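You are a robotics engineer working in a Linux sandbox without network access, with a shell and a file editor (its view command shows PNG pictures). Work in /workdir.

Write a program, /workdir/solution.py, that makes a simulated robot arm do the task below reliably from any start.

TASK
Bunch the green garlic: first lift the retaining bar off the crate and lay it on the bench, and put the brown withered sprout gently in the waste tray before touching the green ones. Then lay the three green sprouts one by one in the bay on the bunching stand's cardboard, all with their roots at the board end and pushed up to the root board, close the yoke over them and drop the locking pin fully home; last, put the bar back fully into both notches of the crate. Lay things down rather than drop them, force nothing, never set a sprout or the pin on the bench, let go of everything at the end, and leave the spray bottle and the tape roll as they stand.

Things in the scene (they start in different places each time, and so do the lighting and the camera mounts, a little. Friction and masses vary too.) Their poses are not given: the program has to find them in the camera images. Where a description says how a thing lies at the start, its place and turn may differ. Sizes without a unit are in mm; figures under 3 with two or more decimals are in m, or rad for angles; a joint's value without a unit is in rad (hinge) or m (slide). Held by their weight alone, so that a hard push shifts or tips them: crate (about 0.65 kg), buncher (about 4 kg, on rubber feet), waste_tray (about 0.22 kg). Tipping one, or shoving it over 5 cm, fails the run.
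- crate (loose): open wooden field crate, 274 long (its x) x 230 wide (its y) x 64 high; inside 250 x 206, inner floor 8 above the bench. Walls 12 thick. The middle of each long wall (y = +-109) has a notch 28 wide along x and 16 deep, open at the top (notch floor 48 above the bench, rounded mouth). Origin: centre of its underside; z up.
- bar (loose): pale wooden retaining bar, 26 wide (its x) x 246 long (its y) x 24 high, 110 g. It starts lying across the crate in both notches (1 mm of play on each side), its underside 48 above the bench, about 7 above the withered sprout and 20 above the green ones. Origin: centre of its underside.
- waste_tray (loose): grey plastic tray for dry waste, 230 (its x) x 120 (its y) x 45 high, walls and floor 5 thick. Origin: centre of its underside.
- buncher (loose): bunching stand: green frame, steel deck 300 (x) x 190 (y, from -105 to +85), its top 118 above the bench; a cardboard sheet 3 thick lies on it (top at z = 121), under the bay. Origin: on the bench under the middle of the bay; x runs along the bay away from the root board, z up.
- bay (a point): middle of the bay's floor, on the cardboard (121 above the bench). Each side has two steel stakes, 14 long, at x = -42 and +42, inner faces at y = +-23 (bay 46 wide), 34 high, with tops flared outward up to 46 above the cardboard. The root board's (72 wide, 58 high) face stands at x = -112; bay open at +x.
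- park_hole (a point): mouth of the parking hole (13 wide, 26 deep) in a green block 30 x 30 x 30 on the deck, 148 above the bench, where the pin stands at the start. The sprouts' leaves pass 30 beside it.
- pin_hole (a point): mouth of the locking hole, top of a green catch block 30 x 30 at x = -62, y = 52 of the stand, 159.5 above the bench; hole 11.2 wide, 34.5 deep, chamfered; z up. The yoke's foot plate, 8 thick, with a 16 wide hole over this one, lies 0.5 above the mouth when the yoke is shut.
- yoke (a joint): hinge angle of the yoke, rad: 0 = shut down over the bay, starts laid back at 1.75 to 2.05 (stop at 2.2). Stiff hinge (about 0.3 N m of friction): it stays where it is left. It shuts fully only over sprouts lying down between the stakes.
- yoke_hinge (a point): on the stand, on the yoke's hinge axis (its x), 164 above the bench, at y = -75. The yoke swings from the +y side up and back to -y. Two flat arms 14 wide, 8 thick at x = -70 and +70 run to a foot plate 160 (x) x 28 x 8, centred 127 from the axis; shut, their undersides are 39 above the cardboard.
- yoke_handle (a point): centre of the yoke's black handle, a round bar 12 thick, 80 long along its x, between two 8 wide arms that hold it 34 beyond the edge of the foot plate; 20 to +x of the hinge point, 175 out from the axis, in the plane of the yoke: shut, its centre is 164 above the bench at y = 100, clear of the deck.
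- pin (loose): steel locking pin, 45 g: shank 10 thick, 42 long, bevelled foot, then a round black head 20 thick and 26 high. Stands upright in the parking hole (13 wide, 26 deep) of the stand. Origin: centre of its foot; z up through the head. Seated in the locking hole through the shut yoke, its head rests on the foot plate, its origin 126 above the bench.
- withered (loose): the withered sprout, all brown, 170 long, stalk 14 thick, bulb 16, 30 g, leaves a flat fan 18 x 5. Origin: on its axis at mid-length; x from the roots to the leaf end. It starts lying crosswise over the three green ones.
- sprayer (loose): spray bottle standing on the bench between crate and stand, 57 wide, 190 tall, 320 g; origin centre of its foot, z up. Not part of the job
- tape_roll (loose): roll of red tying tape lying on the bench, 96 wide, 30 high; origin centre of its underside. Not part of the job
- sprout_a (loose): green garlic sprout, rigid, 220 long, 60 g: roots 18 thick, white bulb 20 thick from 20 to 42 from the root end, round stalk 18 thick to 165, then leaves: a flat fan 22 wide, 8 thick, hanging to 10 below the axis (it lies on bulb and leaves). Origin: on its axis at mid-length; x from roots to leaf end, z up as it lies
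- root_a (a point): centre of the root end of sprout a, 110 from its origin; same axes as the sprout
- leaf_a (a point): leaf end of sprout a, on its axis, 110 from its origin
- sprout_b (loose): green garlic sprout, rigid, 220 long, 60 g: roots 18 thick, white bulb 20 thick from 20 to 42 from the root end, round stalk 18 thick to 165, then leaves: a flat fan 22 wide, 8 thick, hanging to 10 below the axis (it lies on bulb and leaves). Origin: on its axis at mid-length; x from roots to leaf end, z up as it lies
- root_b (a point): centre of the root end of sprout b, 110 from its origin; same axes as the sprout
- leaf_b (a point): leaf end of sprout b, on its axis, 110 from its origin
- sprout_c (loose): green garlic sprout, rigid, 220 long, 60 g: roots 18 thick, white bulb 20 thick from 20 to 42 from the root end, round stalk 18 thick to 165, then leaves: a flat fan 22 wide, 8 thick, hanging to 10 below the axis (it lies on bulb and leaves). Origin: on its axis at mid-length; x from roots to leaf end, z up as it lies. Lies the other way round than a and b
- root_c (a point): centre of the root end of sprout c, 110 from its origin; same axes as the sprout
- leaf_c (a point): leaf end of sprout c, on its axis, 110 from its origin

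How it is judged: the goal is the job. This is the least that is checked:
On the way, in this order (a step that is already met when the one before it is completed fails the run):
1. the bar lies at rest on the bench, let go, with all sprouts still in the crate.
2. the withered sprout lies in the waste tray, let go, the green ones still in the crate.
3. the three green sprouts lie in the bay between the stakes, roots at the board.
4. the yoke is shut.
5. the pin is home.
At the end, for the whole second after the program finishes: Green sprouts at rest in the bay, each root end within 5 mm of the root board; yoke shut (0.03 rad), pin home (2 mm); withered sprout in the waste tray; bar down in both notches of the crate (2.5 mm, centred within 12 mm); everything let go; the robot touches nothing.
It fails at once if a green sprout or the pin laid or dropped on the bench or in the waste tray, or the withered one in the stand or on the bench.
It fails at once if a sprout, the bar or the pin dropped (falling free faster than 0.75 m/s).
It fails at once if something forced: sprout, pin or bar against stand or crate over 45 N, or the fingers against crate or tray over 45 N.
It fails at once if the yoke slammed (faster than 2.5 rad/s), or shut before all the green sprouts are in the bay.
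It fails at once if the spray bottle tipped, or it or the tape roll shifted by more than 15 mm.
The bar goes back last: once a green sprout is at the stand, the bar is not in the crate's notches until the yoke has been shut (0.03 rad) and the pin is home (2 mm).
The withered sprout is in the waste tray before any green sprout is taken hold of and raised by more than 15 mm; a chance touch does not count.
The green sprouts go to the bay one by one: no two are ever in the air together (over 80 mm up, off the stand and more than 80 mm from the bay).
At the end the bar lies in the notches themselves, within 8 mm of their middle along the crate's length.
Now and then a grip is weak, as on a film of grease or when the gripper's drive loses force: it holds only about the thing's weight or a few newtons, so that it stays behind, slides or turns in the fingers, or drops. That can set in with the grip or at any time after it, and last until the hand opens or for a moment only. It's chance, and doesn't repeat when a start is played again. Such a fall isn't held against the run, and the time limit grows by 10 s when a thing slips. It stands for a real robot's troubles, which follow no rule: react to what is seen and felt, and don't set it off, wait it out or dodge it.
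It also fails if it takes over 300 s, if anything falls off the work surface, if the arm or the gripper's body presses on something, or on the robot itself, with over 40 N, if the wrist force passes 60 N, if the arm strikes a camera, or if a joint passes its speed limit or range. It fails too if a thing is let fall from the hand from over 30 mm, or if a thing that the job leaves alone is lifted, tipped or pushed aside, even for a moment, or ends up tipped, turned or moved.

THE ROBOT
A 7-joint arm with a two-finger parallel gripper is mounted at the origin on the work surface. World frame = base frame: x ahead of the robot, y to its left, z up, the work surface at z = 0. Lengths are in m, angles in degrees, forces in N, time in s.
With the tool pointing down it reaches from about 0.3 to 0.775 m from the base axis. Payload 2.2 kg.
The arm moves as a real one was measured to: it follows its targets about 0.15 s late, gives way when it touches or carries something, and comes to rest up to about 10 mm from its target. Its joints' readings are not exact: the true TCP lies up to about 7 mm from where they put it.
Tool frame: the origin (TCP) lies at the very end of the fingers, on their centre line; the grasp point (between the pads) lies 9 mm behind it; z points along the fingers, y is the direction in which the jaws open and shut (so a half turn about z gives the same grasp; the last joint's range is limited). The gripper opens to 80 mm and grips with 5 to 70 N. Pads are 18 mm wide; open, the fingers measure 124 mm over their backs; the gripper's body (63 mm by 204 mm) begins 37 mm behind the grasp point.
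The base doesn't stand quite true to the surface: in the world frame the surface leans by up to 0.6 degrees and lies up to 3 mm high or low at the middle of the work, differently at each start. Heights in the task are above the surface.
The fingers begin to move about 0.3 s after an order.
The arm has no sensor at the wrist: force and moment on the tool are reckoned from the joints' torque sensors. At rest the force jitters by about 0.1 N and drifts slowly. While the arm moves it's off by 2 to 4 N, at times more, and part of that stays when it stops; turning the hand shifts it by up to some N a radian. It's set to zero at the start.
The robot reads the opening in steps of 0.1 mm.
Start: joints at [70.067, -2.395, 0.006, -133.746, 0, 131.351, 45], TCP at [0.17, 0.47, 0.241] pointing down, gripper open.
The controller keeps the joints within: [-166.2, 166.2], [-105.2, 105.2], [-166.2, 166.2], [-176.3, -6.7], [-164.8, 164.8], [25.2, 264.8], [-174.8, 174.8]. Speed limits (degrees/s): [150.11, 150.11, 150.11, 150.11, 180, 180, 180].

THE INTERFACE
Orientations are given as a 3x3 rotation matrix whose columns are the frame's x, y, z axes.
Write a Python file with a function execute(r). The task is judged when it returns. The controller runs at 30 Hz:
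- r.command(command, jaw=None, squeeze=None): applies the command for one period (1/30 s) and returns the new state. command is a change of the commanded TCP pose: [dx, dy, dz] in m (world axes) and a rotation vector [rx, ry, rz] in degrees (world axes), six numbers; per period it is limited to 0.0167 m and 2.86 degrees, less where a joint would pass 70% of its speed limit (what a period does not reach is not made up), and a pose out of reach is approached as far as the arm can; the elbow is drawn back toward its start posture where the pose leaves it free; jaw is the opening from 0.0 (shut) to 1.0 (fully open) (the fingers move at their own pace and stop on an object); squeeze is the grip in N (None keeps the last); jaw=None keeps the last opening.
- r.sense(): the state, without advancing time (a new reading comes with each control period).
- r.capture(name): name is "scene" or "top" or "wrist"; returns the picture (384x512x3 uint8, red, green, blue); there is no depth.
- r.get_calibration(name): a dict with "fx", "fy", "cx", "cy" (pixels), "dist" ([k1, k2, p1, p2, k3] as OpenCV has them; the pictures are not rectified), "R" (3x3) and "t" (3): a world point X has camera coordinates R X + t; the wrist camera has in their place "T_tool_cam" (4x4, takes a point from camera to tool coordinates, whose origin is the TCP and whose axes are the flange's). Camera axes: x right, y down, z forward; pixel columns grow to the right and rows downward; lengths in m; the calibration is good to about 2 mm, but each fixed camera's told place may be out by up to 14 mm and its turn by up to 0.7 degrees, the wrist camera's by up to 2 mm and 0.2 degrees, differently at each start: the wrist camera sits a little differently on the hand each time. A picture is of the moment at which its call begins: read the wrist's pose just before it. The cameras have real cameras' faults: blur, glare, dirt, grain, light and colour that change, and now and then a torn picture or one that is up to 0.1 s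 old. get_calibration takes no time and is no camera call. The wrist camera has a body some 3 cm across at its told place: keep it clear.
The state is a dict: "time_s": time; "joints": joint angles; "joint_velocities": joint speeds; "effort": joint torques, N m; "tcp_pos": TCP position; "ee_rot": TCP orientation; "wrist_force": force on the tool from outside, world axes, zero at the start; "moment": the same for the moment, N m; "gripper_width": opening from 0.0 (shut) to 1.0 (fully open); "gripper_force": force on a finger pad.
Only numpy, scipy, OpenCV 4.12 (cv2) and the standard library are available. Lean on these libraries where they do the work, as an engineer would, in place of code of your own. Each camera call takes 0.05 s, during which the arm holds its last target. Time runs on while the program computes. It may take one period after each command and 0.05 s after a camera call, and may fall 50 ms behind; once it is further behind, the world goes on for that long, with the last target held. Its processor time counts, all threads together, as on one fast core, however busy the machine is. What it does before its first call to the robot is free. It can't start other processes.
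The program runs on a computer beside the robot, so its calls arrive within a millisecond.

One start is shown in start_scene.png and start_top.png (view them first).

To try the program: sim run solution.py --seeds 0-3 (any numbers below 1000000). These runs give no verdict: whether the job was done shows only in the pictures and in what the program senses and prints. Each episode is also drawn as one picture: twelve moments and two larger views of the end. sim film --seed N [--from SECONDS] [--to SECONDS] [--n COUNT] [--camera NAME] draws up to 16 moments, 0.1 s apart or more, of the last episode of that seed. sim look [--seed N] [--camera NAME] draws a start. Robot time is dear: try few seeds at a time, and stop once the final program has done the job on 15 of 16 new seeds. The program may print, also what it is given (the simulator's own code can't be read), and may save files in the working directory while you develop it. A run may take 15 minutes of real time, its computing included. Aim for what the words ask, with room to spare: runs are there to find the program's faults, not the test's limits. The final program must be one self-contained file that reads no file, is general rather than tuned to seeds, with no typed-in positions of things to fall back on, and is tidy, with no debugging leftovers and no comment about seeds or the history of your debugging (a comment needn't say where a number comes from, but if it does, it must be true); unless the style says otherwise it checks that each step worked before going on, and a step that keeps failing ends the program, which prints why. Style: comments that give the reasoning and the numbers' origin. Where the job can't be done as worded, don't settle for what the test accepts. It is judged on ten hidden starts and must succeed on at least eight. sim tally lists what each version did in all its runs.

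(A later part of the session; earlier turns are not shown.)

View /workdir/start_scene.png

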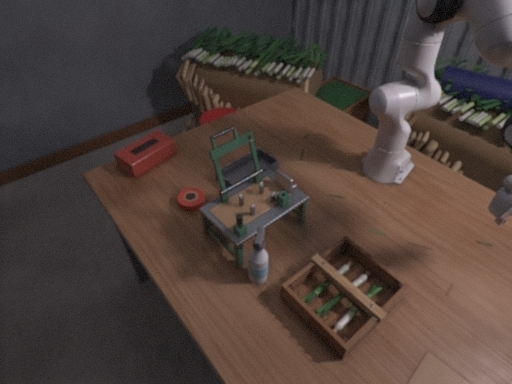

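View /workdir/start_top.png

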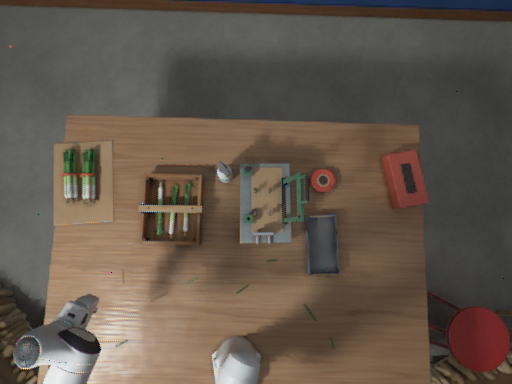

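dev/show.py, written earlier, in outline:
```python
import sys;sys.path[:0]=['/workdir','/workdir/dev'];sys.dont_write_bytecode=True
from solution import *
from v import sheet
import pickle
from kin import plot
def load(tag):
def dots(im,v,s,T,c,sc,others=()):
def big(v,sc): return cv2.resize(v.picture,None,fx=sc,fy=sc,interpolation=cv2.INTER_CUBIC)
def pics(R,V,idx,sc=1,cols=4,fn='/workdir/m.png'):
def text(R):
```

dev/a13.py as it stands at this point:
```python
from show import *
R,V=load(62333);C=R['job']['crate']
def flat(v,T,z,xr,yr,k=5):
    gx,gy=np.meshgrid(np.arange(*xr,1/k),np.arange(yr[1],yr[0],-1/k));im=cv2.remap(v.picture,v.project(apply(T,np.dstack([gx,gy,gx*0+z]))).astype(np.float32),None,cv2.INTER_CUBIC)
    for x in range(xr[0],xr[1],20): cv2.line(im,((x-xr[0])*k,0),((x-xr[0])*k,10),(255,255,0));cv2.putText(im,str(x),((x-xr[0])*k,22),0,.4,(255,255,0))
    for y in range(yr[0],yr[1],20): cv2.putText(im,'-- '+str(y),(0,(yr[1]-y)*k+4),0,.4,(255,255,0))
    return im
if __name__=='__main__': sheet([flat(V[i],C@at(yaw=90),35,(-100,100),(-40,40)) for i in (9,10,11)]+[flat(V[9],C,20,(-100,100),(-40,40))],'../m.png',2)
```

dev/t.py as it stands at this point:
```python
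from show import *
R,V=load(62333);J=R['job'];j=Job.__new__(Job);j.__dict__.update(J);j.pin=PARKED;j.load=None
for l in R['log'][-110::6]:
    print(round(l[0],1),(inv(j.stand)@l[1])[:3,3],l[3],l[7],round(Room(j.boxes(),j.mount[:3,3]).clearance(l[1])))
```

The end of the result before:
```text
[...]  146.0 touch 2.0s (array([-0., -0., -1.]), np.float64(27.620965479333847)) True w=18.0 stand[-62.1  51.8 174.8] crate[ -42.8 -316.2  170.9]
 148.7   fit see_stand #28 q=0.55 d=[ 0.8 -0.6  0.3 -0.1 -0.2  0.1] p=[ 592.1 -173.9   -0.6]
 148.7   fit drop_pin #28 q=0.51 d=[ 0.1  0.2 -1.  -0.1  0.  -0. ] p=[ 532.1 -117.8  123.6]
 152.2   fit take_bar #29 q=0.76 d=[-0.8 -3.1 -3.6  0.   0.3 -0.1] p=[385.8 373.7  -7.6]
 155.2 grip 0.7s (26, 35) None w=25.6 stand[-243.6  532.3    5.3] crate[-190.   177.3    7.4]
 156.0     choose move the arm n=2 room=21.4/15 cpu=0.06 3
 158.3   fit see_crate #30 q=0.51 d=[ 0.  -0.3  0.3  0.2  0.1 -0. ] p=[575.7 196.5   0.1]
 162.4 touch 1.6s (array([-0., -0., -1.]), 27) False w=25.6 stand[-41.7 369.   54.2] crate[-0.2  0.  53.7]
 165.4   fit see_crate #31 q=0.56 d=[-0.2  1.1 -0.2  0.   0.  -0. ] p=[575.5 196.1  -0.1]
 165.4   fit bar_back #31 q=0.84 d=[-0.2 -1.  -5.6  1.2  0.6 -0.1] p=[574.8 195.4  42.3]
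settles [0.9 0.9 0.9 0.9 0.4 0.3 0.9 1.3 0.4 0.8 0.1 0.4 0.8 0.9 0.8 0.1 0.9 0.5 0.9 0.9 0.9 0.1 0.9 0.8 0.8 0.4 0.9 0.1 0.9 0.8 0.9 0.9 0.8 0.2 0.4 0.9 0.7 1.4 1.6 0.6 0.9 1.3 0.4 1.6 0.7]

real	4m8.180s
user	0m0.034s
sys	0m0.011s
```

```bash
cd /workdir; python3 dev/show.py 62333 p 12 32; python3 dev/show.py 62333 c 140 166
```

View /workdir/m.png

View /workdir/m2.png

View /workdir/pics/film_17_3.png

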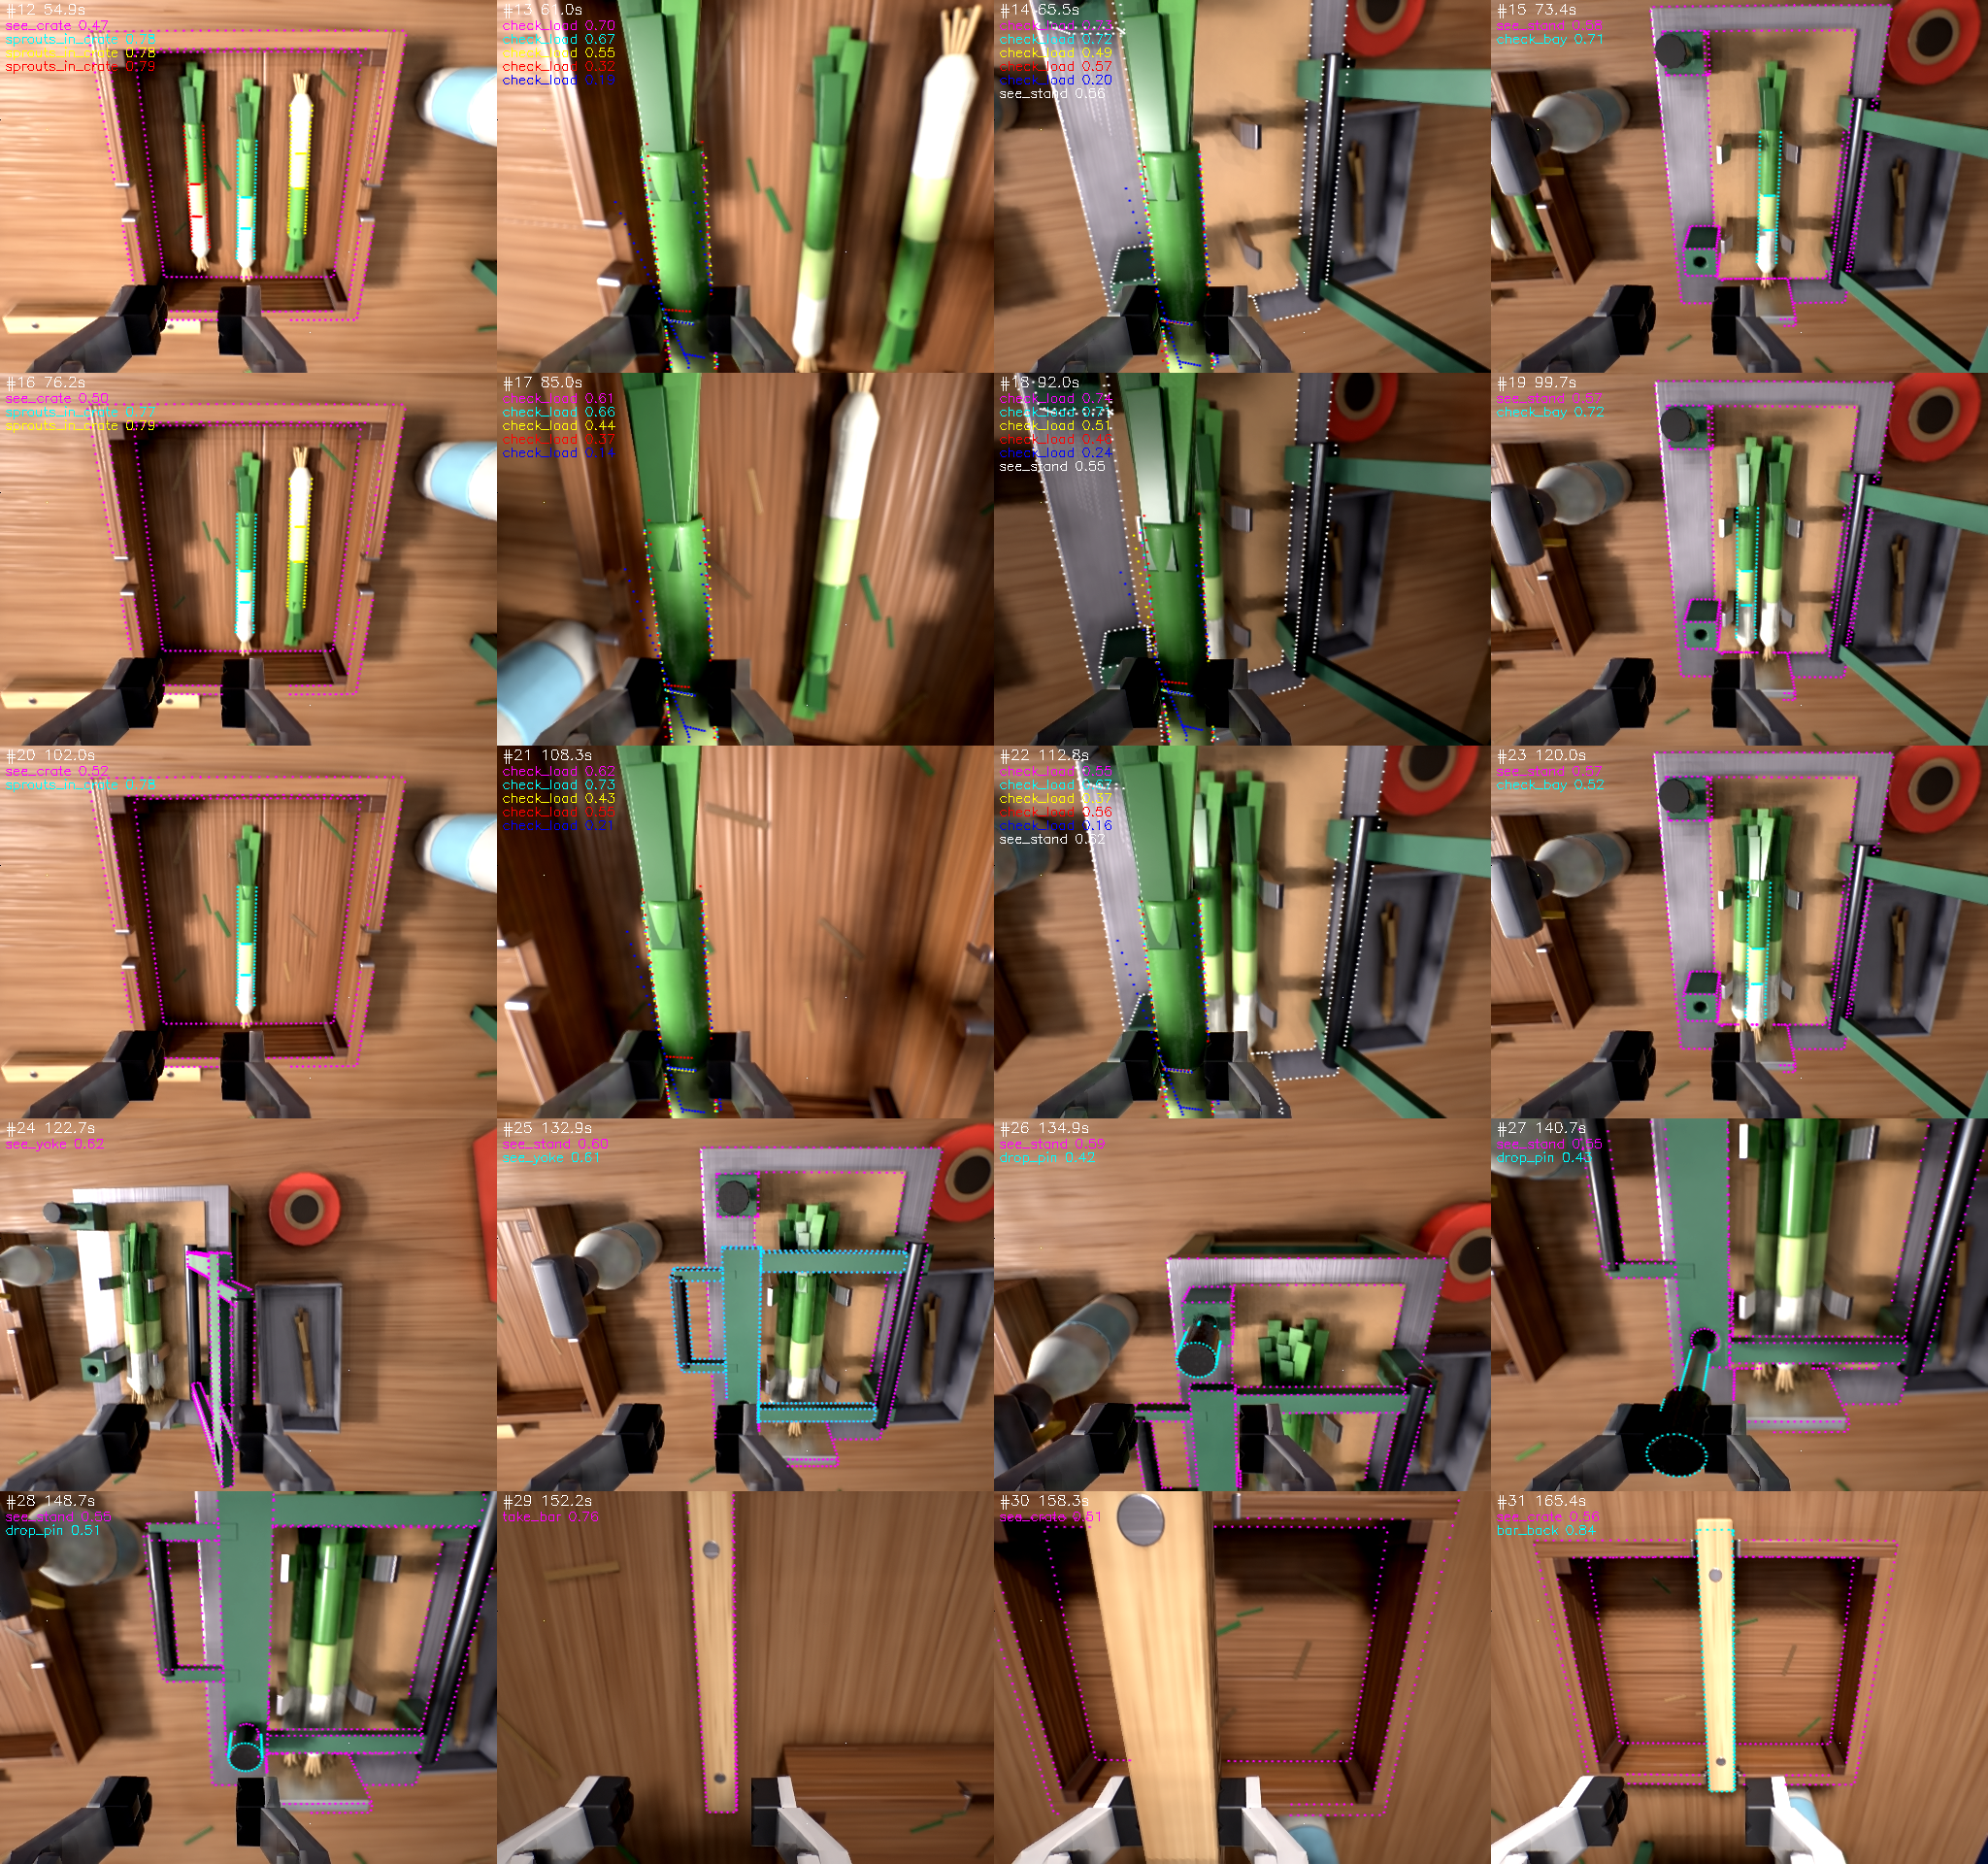

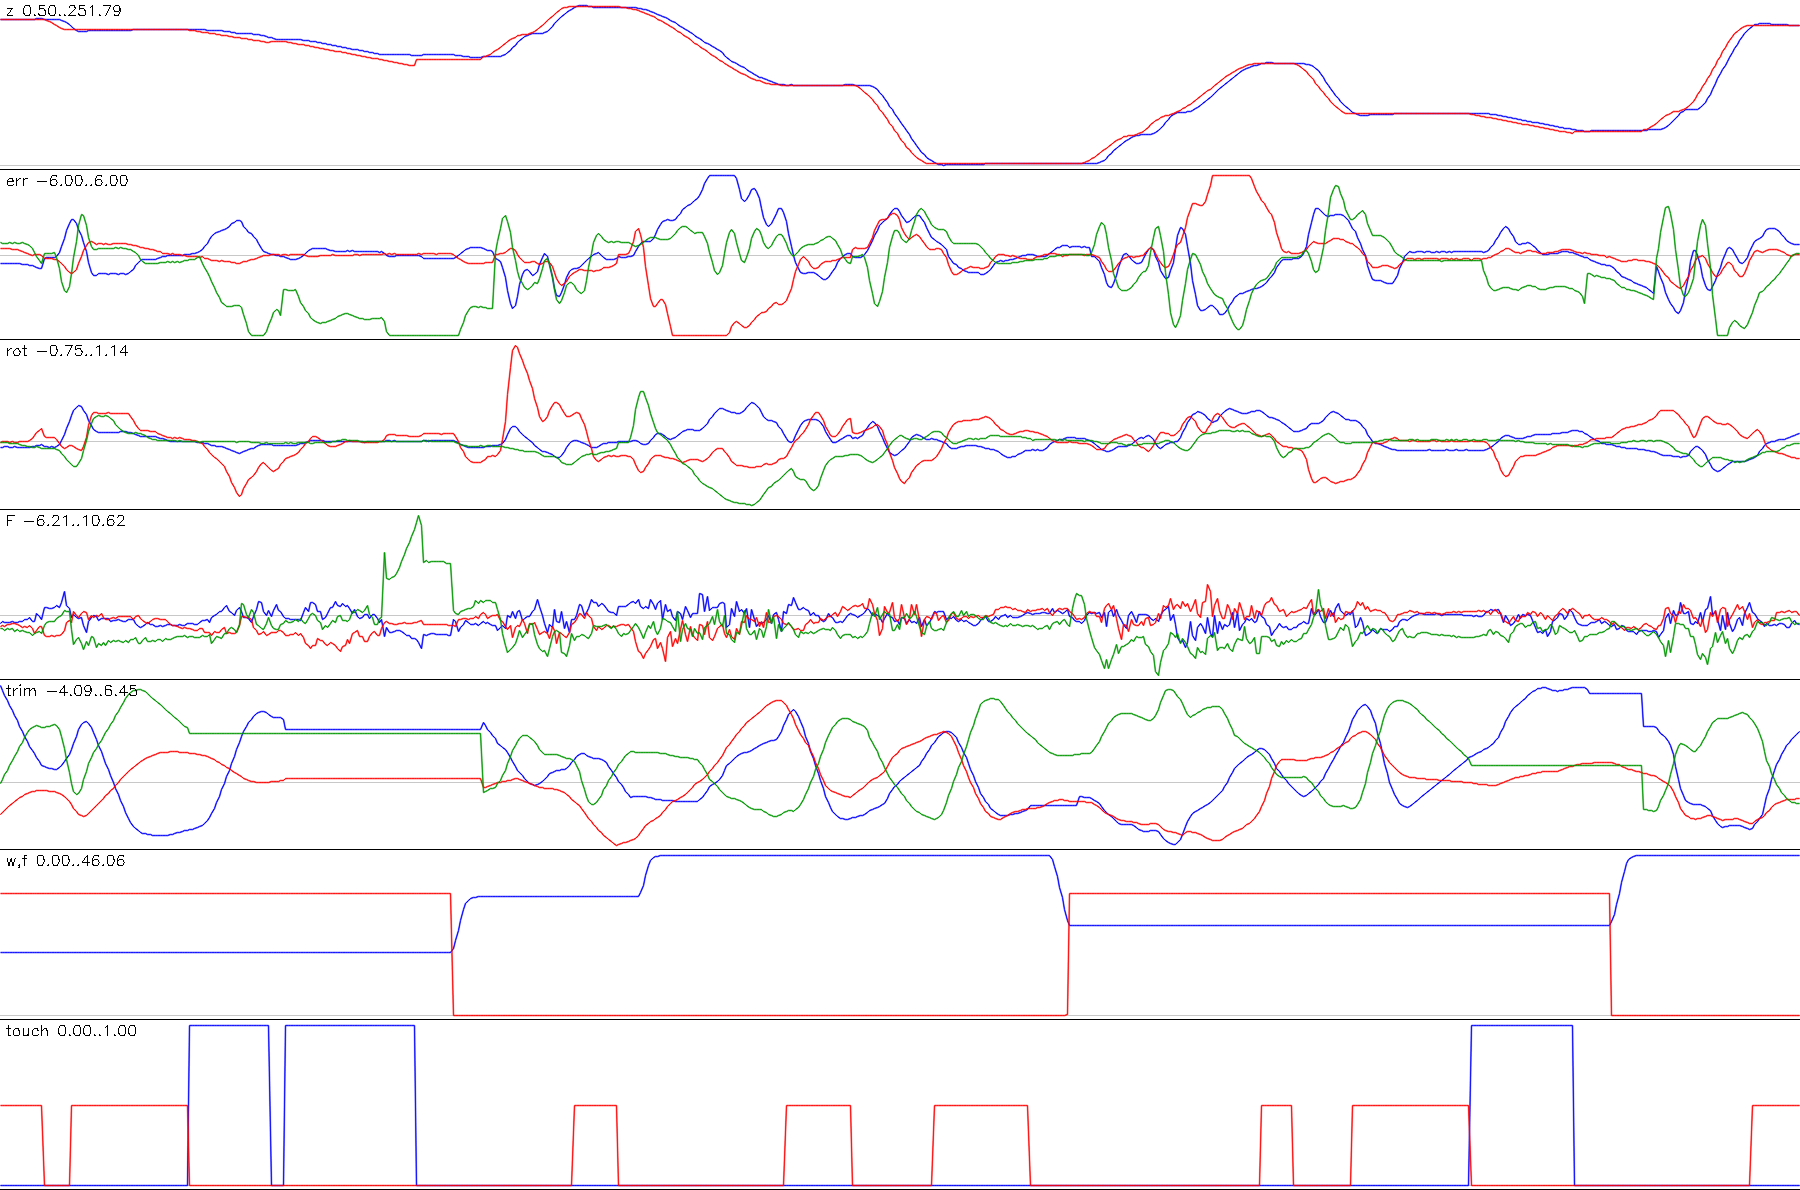

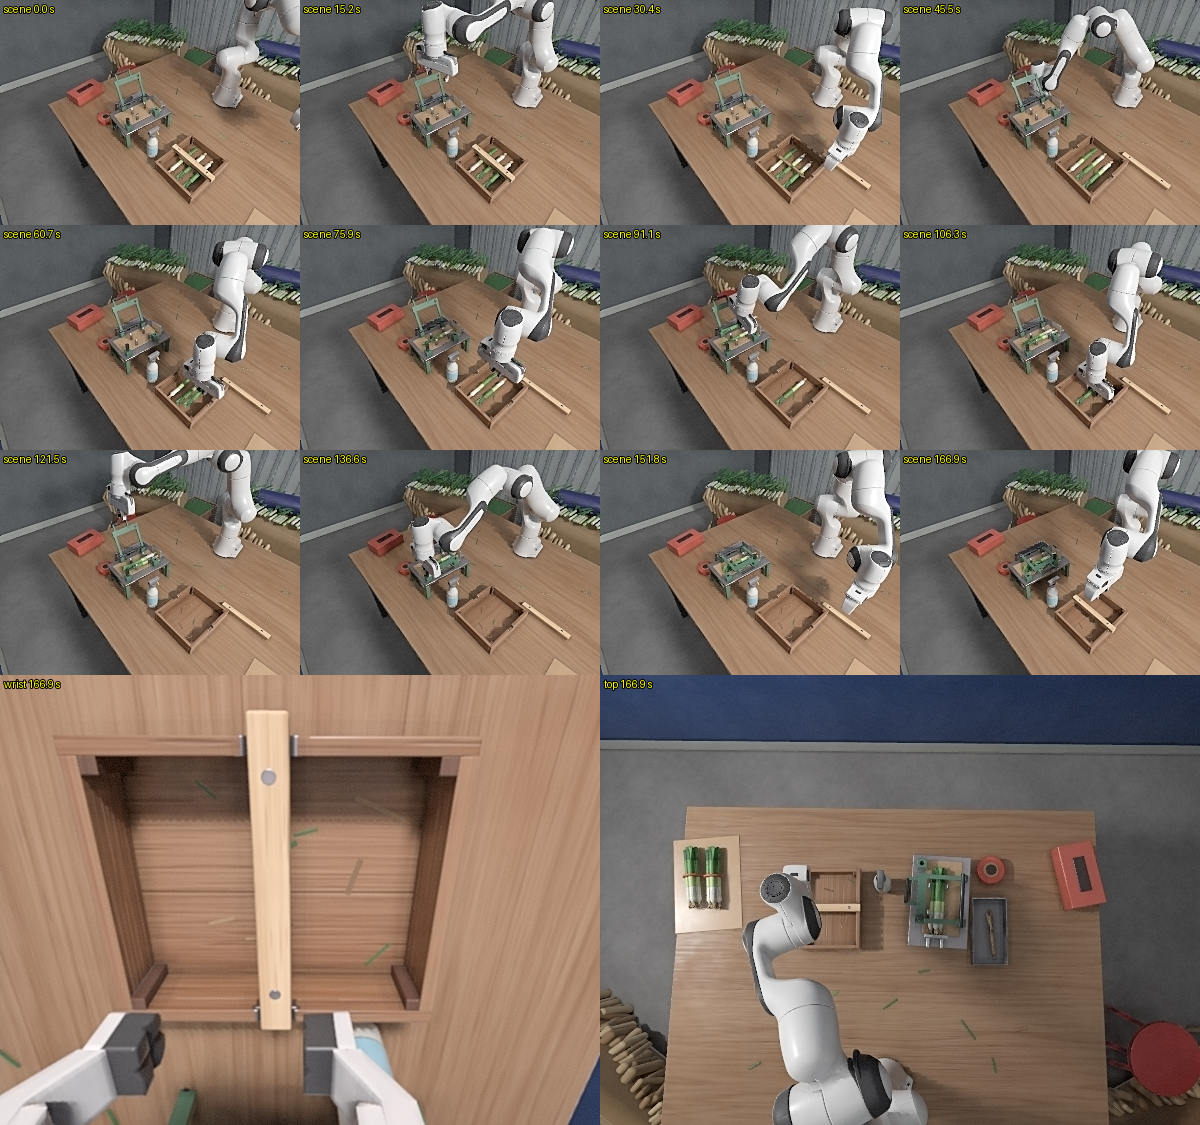

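```bash
cd /workdir; cat > dev/t.py <<'E'
from show import *
from a13 import flat
R,V=load(62333);J=R['job']
print('survey stand',gap(R['ev'][7][7],np.eye(4)),'end',gap(J['stand'],np.eye(4)),'crate',gap(R['ev'][7][8],np.eye(4)),gap(J['crate'],np.eye(4)))
for i in (3,4,5,6,7,15,19,24):
    f=fit([V[i]],STAND,R['ev'][7][7],(10,10,10,2,2,3),(9,7,5,3,2,2,2));print(i,round(f.quality,2),np.round(gap(f.T,np.eye(4)),1),apply(f.T,(0,0,118)))
I=[cv2.imread(f'/workdir/pics/film_{n}_3.png')[830:980,890:1020] for n in (1,15,16,17)]
sheet([i[...,::-1] for i in I]+[np.clip(128+2*(i.astype(int)-I[1]),0,255).astype(np.uint8) for i in I],'/workdir/m.png',4,3.5)
sheet([flat(V[i],T@at(yaw=90),z,(-140,140),(-30,30),5) for i,T,z in((2,R['ev'][7][8],72),(31,J['crate'],72),(8,R['ev'][7][8],72))],'/workdir/m2.png',1)
E
cd dev; python3 t.py;  python3 show.py 62333 t | head -14
```

View /workdir/m.png

View /workdir/m2.png

```text
survey stand [ 585.8 -173.6   -0.9   -0.1   -0.5   -5.7] end [ 592.1 -173.9   -0.6    0.1   -0.8   -3.9] crate [575.7 196.4  -1.   -0.1  -0.6   0. ] [575.5 196.1  -0.1  -0.4  -0.8   0.1]
3 0.64 [ 585.  -174.1   -1.2   -0.2   -0.3   -5.8] [ 584.4 -173.7  116.8]
4 0.62 [ 585.1 -172.6   -1.8    0.    -0.    -5.5] [ 585.  -172.6  116.2]
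5 0.53 [ 586.6 -171.5   -1.6    0.3   -0.5   -5.5] [ 585.6 -172.1  116.4]
6 0.66 [ 585.5 -173.1   -1.2    0.2   -0.5   -5.7] [ 584.4 -173.4  116.8]
7 0.64 [ 585.  -176.1   -1.1   -1.    -0.4   -5.9] [ 584.2 -174.   116.9]
15 0.56 [ 592.2 -173.6   -0.1    0.    -0.8   -3.9] [ 590.7 -173.6  117.9]
19 0.54 [ 592.  -173.8    0.3    0.1   -0.8   -4. ] [ 590.4 -173.9  118.3]
24 0.57 [ 590.4 -174.5   -1.6   -0.1   -0.3   -3.8] [ 589.7 -174.4  116.4]
   0.7   fit survey #1 q=0.78 d=[-1.4 -0.5  0.3  0.   0.   0. ] p=[0.1 1.5 0.3]
   3.8   fit survey #2 q=0.63 d=[ 1.5 -1.   2.2 -1.  -1.2 -0.5] p=[580.6 197.1   2.2]
   6.7   fit survey #3 q=0.64 d=[ 3.4  1.4  4.7 -1.1 -0.6  1. ] p=[ 599.4 -177.2    4.7]
   6.7   fit survey #3 q=0.63 d=[ 1.9  0.1 -2.3 -0.9 -0.8 -0.1] p=[573.6 193.8  -2.3]
   9.6   fit survey #4 q=0.62 d=[-2.8  1.7 -2.8 -0.8  0.2  0. ] p=[ 581.5 -177.4   -2.8]
  12.2   fit survey #5 q=0.53 d=[-2.8  2.9 -4.  -0.5 -0.1  0. ] p=[ 578.9 -174.3   -4. ]
  14.4   fit survey #6 q=0.66 d=[-0.5 -3.   1.2 -0.7 -0.6 -0.1] p=[ 590.2 -178.     1.2]
  14.4   fit survey #6 q=0.58 d=[-3.9  2.  -9.  -1.5 -0.3  1.4] p=[563.8 192.5  -9. ]
  16.8   fit survey #7 q=0.64 d=[ 1.6 -3.2  3.6 -1.9 -0.7  0.1] p=[ 594.8 -178.5    3.6]
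  16.8   fit see_yoke #7 q=0.61 d=[-0.1  0.8 -0.3 -0.2 -0.   0. ] p=[ 576.7 -247.9  164.1]
  16.8   fit find #7 q=0.60 d=[-0.3  1.2 -0.1 -0.  -0.  -0.1] p=[ 496.5 -360.9   -1.5]
  16.8   fit find #7 q=0.46 d=[-2.3 -1.9 -1.2  0.   0.  -4.2] p=[659.9   5.9  -1.7]
  17.0     choose move the arm n=1 room=90.3/15 cpu=0.02 2
  21.2   fit take_bar #8 q=0.65 d=[-2.3 -1.2 -1.6  0.   0.1  0.1] p=[573.  195.3  45.4]
```

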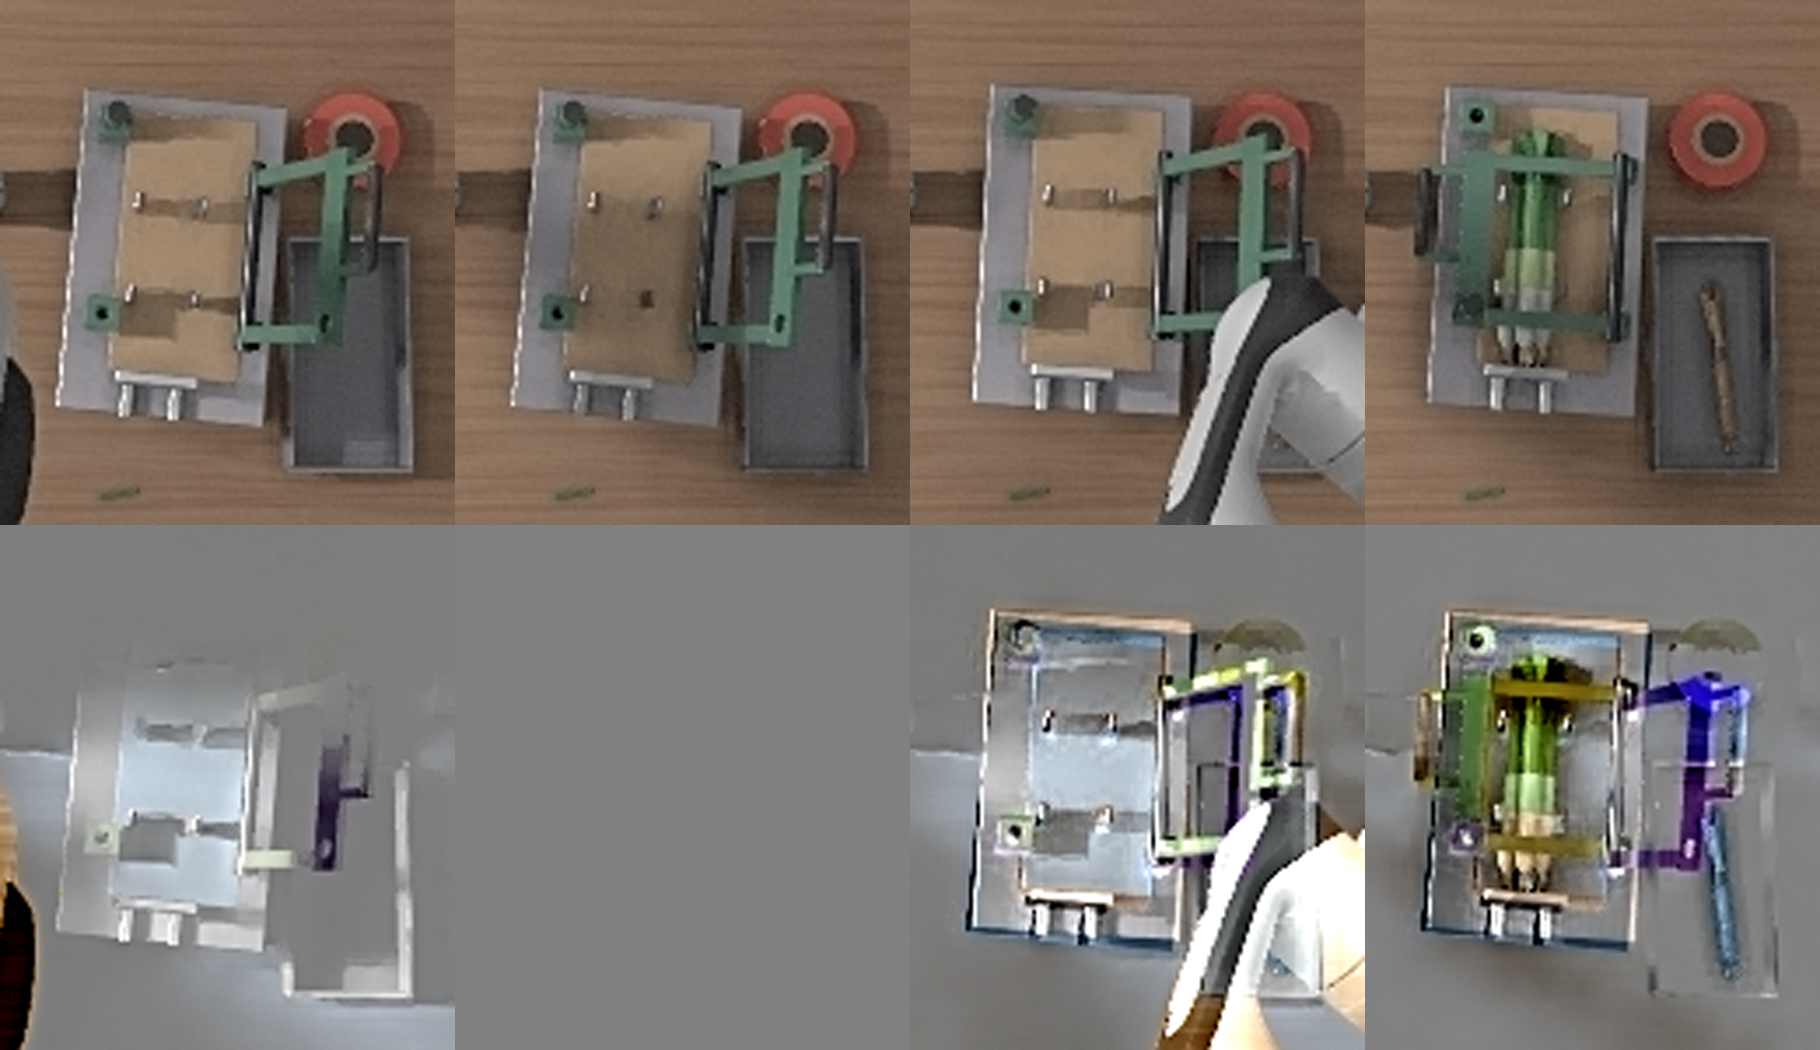

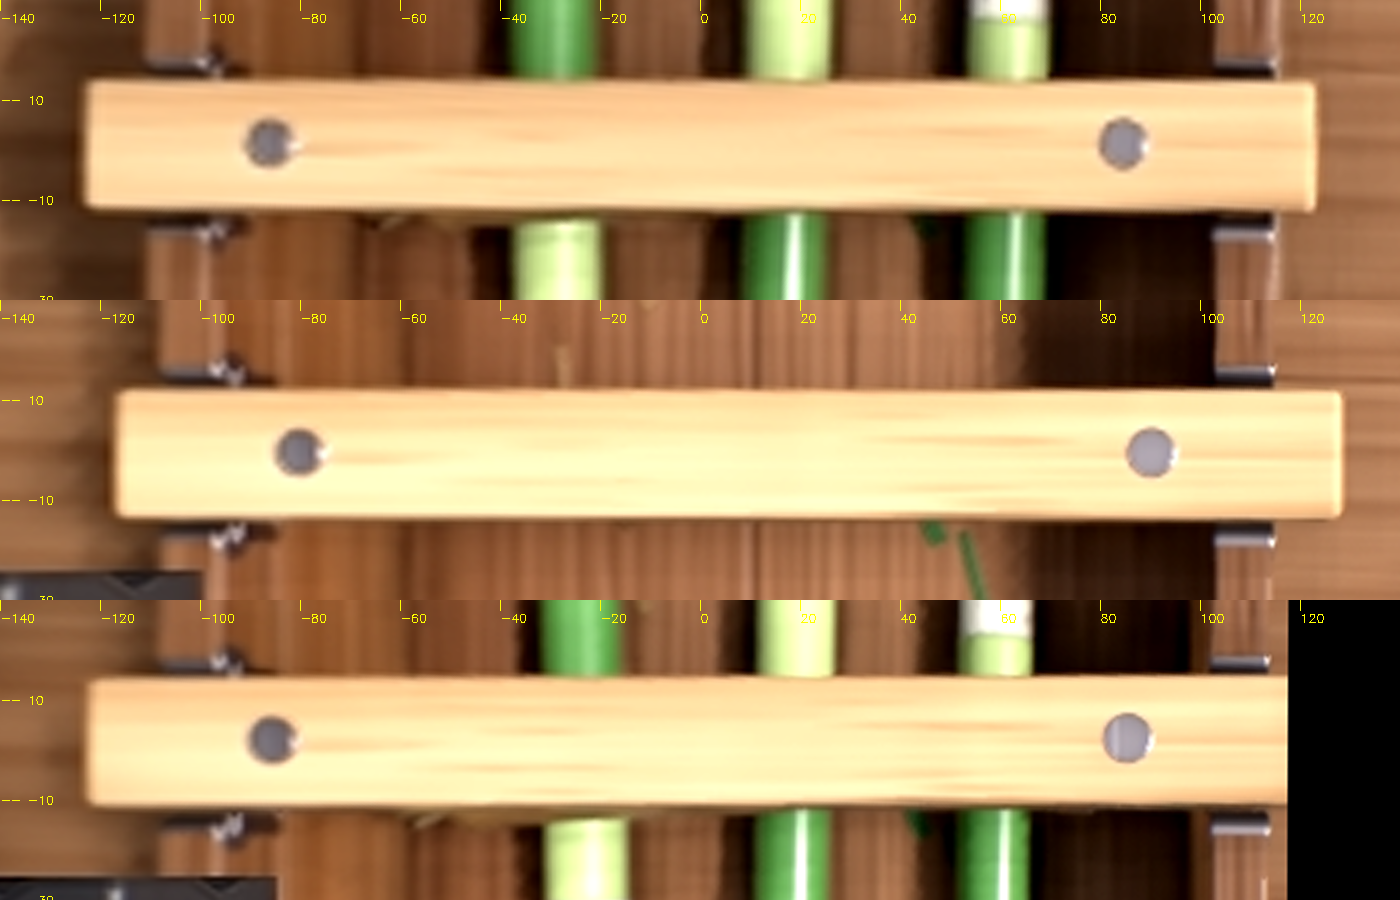

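```bash
cd /workdir; f=$(sim film --seed 3 --from 41.5 --to 50.5 --n 4 --camera top | sed 's/picture: //'); echo $f; g=$(sim film --seed 3 --from 41.5 --to 50.5 --n 16 --camera scene | sed 's/picture: //'); python3 - <<E
import cv2,numpy as np
a=cv2.imread('$g');print(a.shape,cv2.imread('$f').shape);h,w=a.shape[0]//4,a.shape[1]//4
T=[a[i*h:(i+1)*h,j*w:(j+1)*w].astype(int) for i in range(4) for j in range(4)]
y0,y1,x0,x1=int(h*.45),int(h*.7),int(w*.36),int(w*.5)
print([round(np.abs(t-T[0])[y0:y1,x0:x1].mean(),1) for t in T])
E
cat > dev/t.py <<'E'
from show import *
R,V=load(62333);J=R['job'];j=Job.__new__(Job);j.__dict__.update(J);j.pin=PARKED;j.load=None;j.yoke=112.6;j.stand=R['ev'][7][7];j.laid=[]
room=Room(j.boxes(['tray']),j.mount[:3,3])
for l in [l for l in R['log'] if 41.4<l[0]<51][::5]:
    F=frames(l[7]+R['zero']);c=[(distances(room.wires,(F[k]@b[0])[None],b[1][None]).min()-r) for k,b,r in ARM_PARTS+[room.camera]]
    print(round(l[0],1),(inv(j.stand)@l[1])[:3,3],l[3],l[6][:3],np.round(c))
E
python3 dev/t.py
```

```text
/workdir/pics/part_2_3.png
(900, 1200, 3) (900, 1200, 3)
[np.float64(0.0), np.float64(6.6), np.float64(11.9), np.float64(11.6), np.float64(11.7), np.float64(11.8), np.float64(11.7), np.float64(11.7), np.float64(11.6), np.float64(11.6), np.float64(11.7), np.float64(11.7), np.float64(11.9), np.float64(11.7), np.float64(11.8), np.float64(12.0)]
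41.4 [-238.5 -134.8  172. ] [-0.2 -1.4 -1.9] [  2.2 -10.3  -3.2] [103. 123. 126. 112. 181. 198. 370.  57.]
41.6 [-203.1 -168.8  147.1] [ 0.   0.3 -0. ] [  3.7 -10.1  -4.4] [ 74.  93.  95.  79. 118. 133. 311.  53.]
41.8 [-171.8 -201.7  119.9] [ 0.2 -1.2 -2.3] [  4.4 -10.1  -5.4] [ 48.  75.  89.  64.  60.  72. 257.  82.]
41.9 [-143.7 -232.7   98. ] [-0.  -2.2 -1.2] [ 5.1 -9.6 -5.4] [ 34.  82. 106.  68.  16.  25. 214. 117.]
42.1 [-128.9 -252.6   83.2] [ 0.6 -2.  -2.4] [ 5.8 -8.6 -4.7] [ 45.  98. 126.  80.  -3.   2. 190. 142.]
42.3 [-121.3 -260.9   77.6] [-1.  -2.2 -3.4] [ 9.9 -5.9 -3.5] [ 52. 106. 135.  87.  -9.  -4. 182. 150.]
42.4 [-118.1 -256.7   76.6] [-0.7 -1.9 -1.6] [10.3 -3.8 -2.3] [ 48. 103. 132.  84. -11.  -6. 181. 146.]
42.6 [-117.7 -238.7   68.4] [-0.4 -2.  -2.1] [10.4 -2.2 -2.4] [ 31.  85. 122.  70. -12.  -6. 178. 127.]
42.8 [-114.1 -223.3   61. ] [ 0.9 -1.8 -1.3] [ 8.3 -1.2 -0.5] [ 15.  68. 109.  53. -11.  -1. 174. 110.]
42.9 [-117.6 -213.9   52.7] [-1.1 -2.4 -2.2] [ 5.5 -0.6  1.6] [  6.  57. 104.  45.  -5.   7. 172.  98.]
43.1 [-118.8 -212.5   47.3] [ 1.4 -1.4  0.1] [ 4.5 -1.   1.4] [  4.  55. 105.  44.  -3.   9. 170.  96.]
43.3 [-123.1 -212.7   25.3] [-0.8 -1.2 -0.3] [ 4.5 -2.9 -1.4] [  4.  55. 101.  47.   1.  10. 156.  94.]
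43.4 [-119.3 -214.8   17.5] [ 0.4 -2.2 -2.1] [ 4.6 -4.8 -0.8] [  7.  57. 101.  48.  -2.   6. 148.  96.]
43.6 [-119.9 -216.9   17.5] [-0.6 -1.1 -1.5] [ 2.1 -3.7  2.1] [  8.  59. 103.  50.  -0.   7. 149.  98.]
43.8 [-119.3 -216.5   17.7] [-1.2 -0.8 -2.3] [-0.2 -1.8  5.8] [  8.  58. 103.  49.   0.   8. 149.  97.]
43.9 [-121.1 -216.2   17.9] [ 0.2 -0.8 -1.4] [-1.1 -1.4  5.8] [  7.  58. 102.  49.   3.  10. 151.  97.]
44.1 [-121.7 -215.2   16.9] [-0.3 -1.2 -1.3] [-0.7 -1.5  5.8] [  6.  57. 101.  49.   4.  12. 151.  96.]
44.3 [-122.  -215.2   16.4] [-0.2 -1.2 -1.3] [-0.1 -2.3  5.8] [  6.  57. 101.  49.   5.  13. 151.  96.]
44.4 [-122.3 -214.9   14.9] [-0.5 -1.7 -0.8] [ 0.9 -3.2  5.8] [  6.  57. 101.  50.   6.  14. 151.  96.]
44.6 [-123.  -214.6   11.3] [-0.8 -0.8 -1.4] [ 2.4 -4.6  5.8] [  6.  56. 100.  50.   7.  15. 149.  96.]
44.8 [-121.9 -215.4    8.1] [ 0.2 -0.6 -1. ] [ 3.3 -5.4  5.8] [  6.  57. 100.  51.   6.  14. 147.  97.]
44.9 [-121.4 -215.9    6.6] [-1.4 -0.7  0.4] [ 3.5 -5.5  5.8] [  7.  58. 101.  52.   7.  14. 146.  97.]
45.1 [-121.3 -215.9    6.5] [-1.4 -1.  -0.8] [ 3.6 -5.4  5.8] [  7.  58. 101.  52.   7.  15. 146.  97.]
45.3 [-121.1 -215.8    6.5] [-0.9 -0.8 -0.9] [ 3.4 -5.4  5.8] [  7.  58. 101.  52.   8.  15. 146.  97.]
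45.4 [-121.2 -216.1    6.4] [-0.9 -0.4 -1.4] [ 3.2 -5.4  5.8] [  7.  58. 101.  52.   8.  16. 146.  97.]
45.6 [-121.3 -216.2    6.4] [-1.  -0.4 -1.5] [ 3.2 -5.4  5.8] [  7.  58. 101.  52.   8.  16. 147.  98.]
45.8 [-121.2 -216.2    6.3] [-0.7 -0.3 -1.5] [ 3.1 -5.  -1.2] [  7.  58. 101.  52.   9.  16. 147.  97.]
45.9 [-120.9 -216.6    6.8] [-0.6 -0.6 -2.4] [ 2.9 -4.7 -0.5] [  7.  58. 101.  51.   9.  17. 147.  98.]
46.1 [-116.  -219.2   18.4] [-0.8 -2.9 -3.3] [ 1.6 -3.7  1.4] [  9.  59. 104.  48.   8.  16. 153.  99.]
46.3 [-118.3 -217.6   35. ] [ 0.8 -1.  -3.1] [-0.1 -2.6  2.4] [  8.  58. 107.  46.  11.  21. 167.  98.]
46.4 [-117.6 -217.7   49.4] [ 1.4 -3.2 -1.4] [-2.1 -1.4  2.8] [  9.  59. 107.  46.   8.  20. 177. 100.]
46.6 [-120.8 -216.3   52.1] [ 1.2 -2.1 -2.6] [-3.4 -0.7  2.3] [  7.  58. 105.  46.  11.  22. 181. 100.]
46.8 [-120.9 -216.3   54.9] [ 1.1 -1.1 -2.8] [-3.1 -0.7  2.8] [  7.  59. 104.  47.  10.  22. 183. 101.]
46.9 [-120.5 -226.1   64.9] [ 0.8  0.5 -1.8] [-3.3 -1.3  3. ] [ 17.  71. 110.  55.   8.  18. 189. 113.]
47.1 [-120.9 -245.4   75.8] [ 0.9 -0.5 -3.4] [-2.2 -2.4  1.6] [ 37.  92. 123.  73.   5.  13. 195. 135.]
47.3 [-119.3 -255.6   83. ] [ 0.1 -2.4 -1.9] [-0.4 -3.5 -0.9] [ 49.  99. 129.  83.   4.  11. 198. 147.]
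47.4 [-118.1 -255.2   82.7] [-1.2 -0.5 -2.9] [ 0.2 -3.8 -1.3] [ 48.  99. 129.  82.   3.  10. 197. 146.]
47.6 [-114.  -257.8   97.3] [ 0.  -2.6 -3.4] [-0.6 -3.4  1. ] [ 56.  94. 125.  83.   5.  11. 205. 141.]
47.8 [-113.8 -256.8  115.7] [-0.4 -1.3 -2.1] [-2.1 -2.1  1.6] [ 56.  87. 119.  83.  14.  22. 218. 132.]
47.9 [-105.  -254.1  128.4] [-2.   0.  -4.7] [-1.9 -1.5  2.2] [ 44.  78. 113.  78.  17.  27. 223. 127.]
48.1 [ -87.6 -250.4  160.2] [-1.4 -1.7 -1.4] [-2.  -1.2  3.1] [ 22.  66. 105.  73.  36.  50. 236. 114.]
48.3 [ -75.9 -246.6  184. ] [-0.4 -1.7 -2.2] [-1.9 -1.3  3.2] [ 11.  60.  95.  67.  53.  66. 246. 102.]
48.4 [ -68.6 -247.8  198.7] [-2.  -4.1 -2.5] [-0.9 -1.   3.6] [ 12.  54.  94.  65.  59.  72. 251.  99.]
48.6 [ -66.3 -248.   201.3] [-2.4 -4.2 -1.4] [0.  1.6 3.2] [ 12.  54.  94.  64.  60.  73. 251. 100.]
48.8 [ -65.7 -247.1  201.3] [-2.8 -5.8 -0.4] [-0.4  4.5  2.2] [ 11.  53.  93.  63.  60.  73. 251.  99.]
48.9 [ -65.4 -245.7  200.8] [-1.2 -5.8  0.2] [-1.2  6.1  1.3] [  9.  51.  92.  62.  59.  73. 251.  98.]
49.1 [ -65.8 -244.6  200.3] [ 0.3 -6.5 -0. ] [-1.4  6.1  0.7] [  8.  51.  91.  61.  59.  73. 251.  97.]
49.8 [ -65.9 -244.3  200.1] [ 0.7 -6.9  0.1] [-1.5  5.6  0.3] [  8.  50.  91.  61.  59.  73. 251.  97.]
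49.9 [ -65.  -244.5  204.2] [ 0.2 -3.8 -4.6] [-1.6  5.3  0.9] [  8.  50.  91.  61.  62.  76. 254.  96.]
50.1 [ -63.7 -243.3  234.3] [-0.3 -2.6 -3.4] [-2.   5.   2.7] [  7.  48.  92.  68.  87. 102. 274.  90.]
50.3 [ -65.1 -240.7  271.2] [ 0.3 -2.  -3. ] [-2.4  4.2  3.2] [ 26.  50. 106.  87. 121. 136. 299.  93.]
50.4 [ -63.5 -241.9  303.6] [ 0.2 -2.3 -2.7] [-2.8  3.1  3.8] [ 33.  67. 127. 110. 151. 166. 318. 108.]
50.6 [ -64.3 -240.8  329.8] [ 0.5 -1.8 -1.1] [-3.4  2.1  4. ] [ 54.  86. 146. 130. 176. 191. 334. 123.]
50.8 [ -62.6 -230.8  336.5] [ 0.5 -3.  -0.2] [-3.3  2.   3.8] [ 58.  87. 146. 130. 183. 199. 339. 121.]
50.9 [ -60.6 -203.6  333.4] [ 0.7 -4.  -2.9] [-3.5  2.2  3.5] [ 54.  73. 130. 115. 184. 202. 342. 100.]
```

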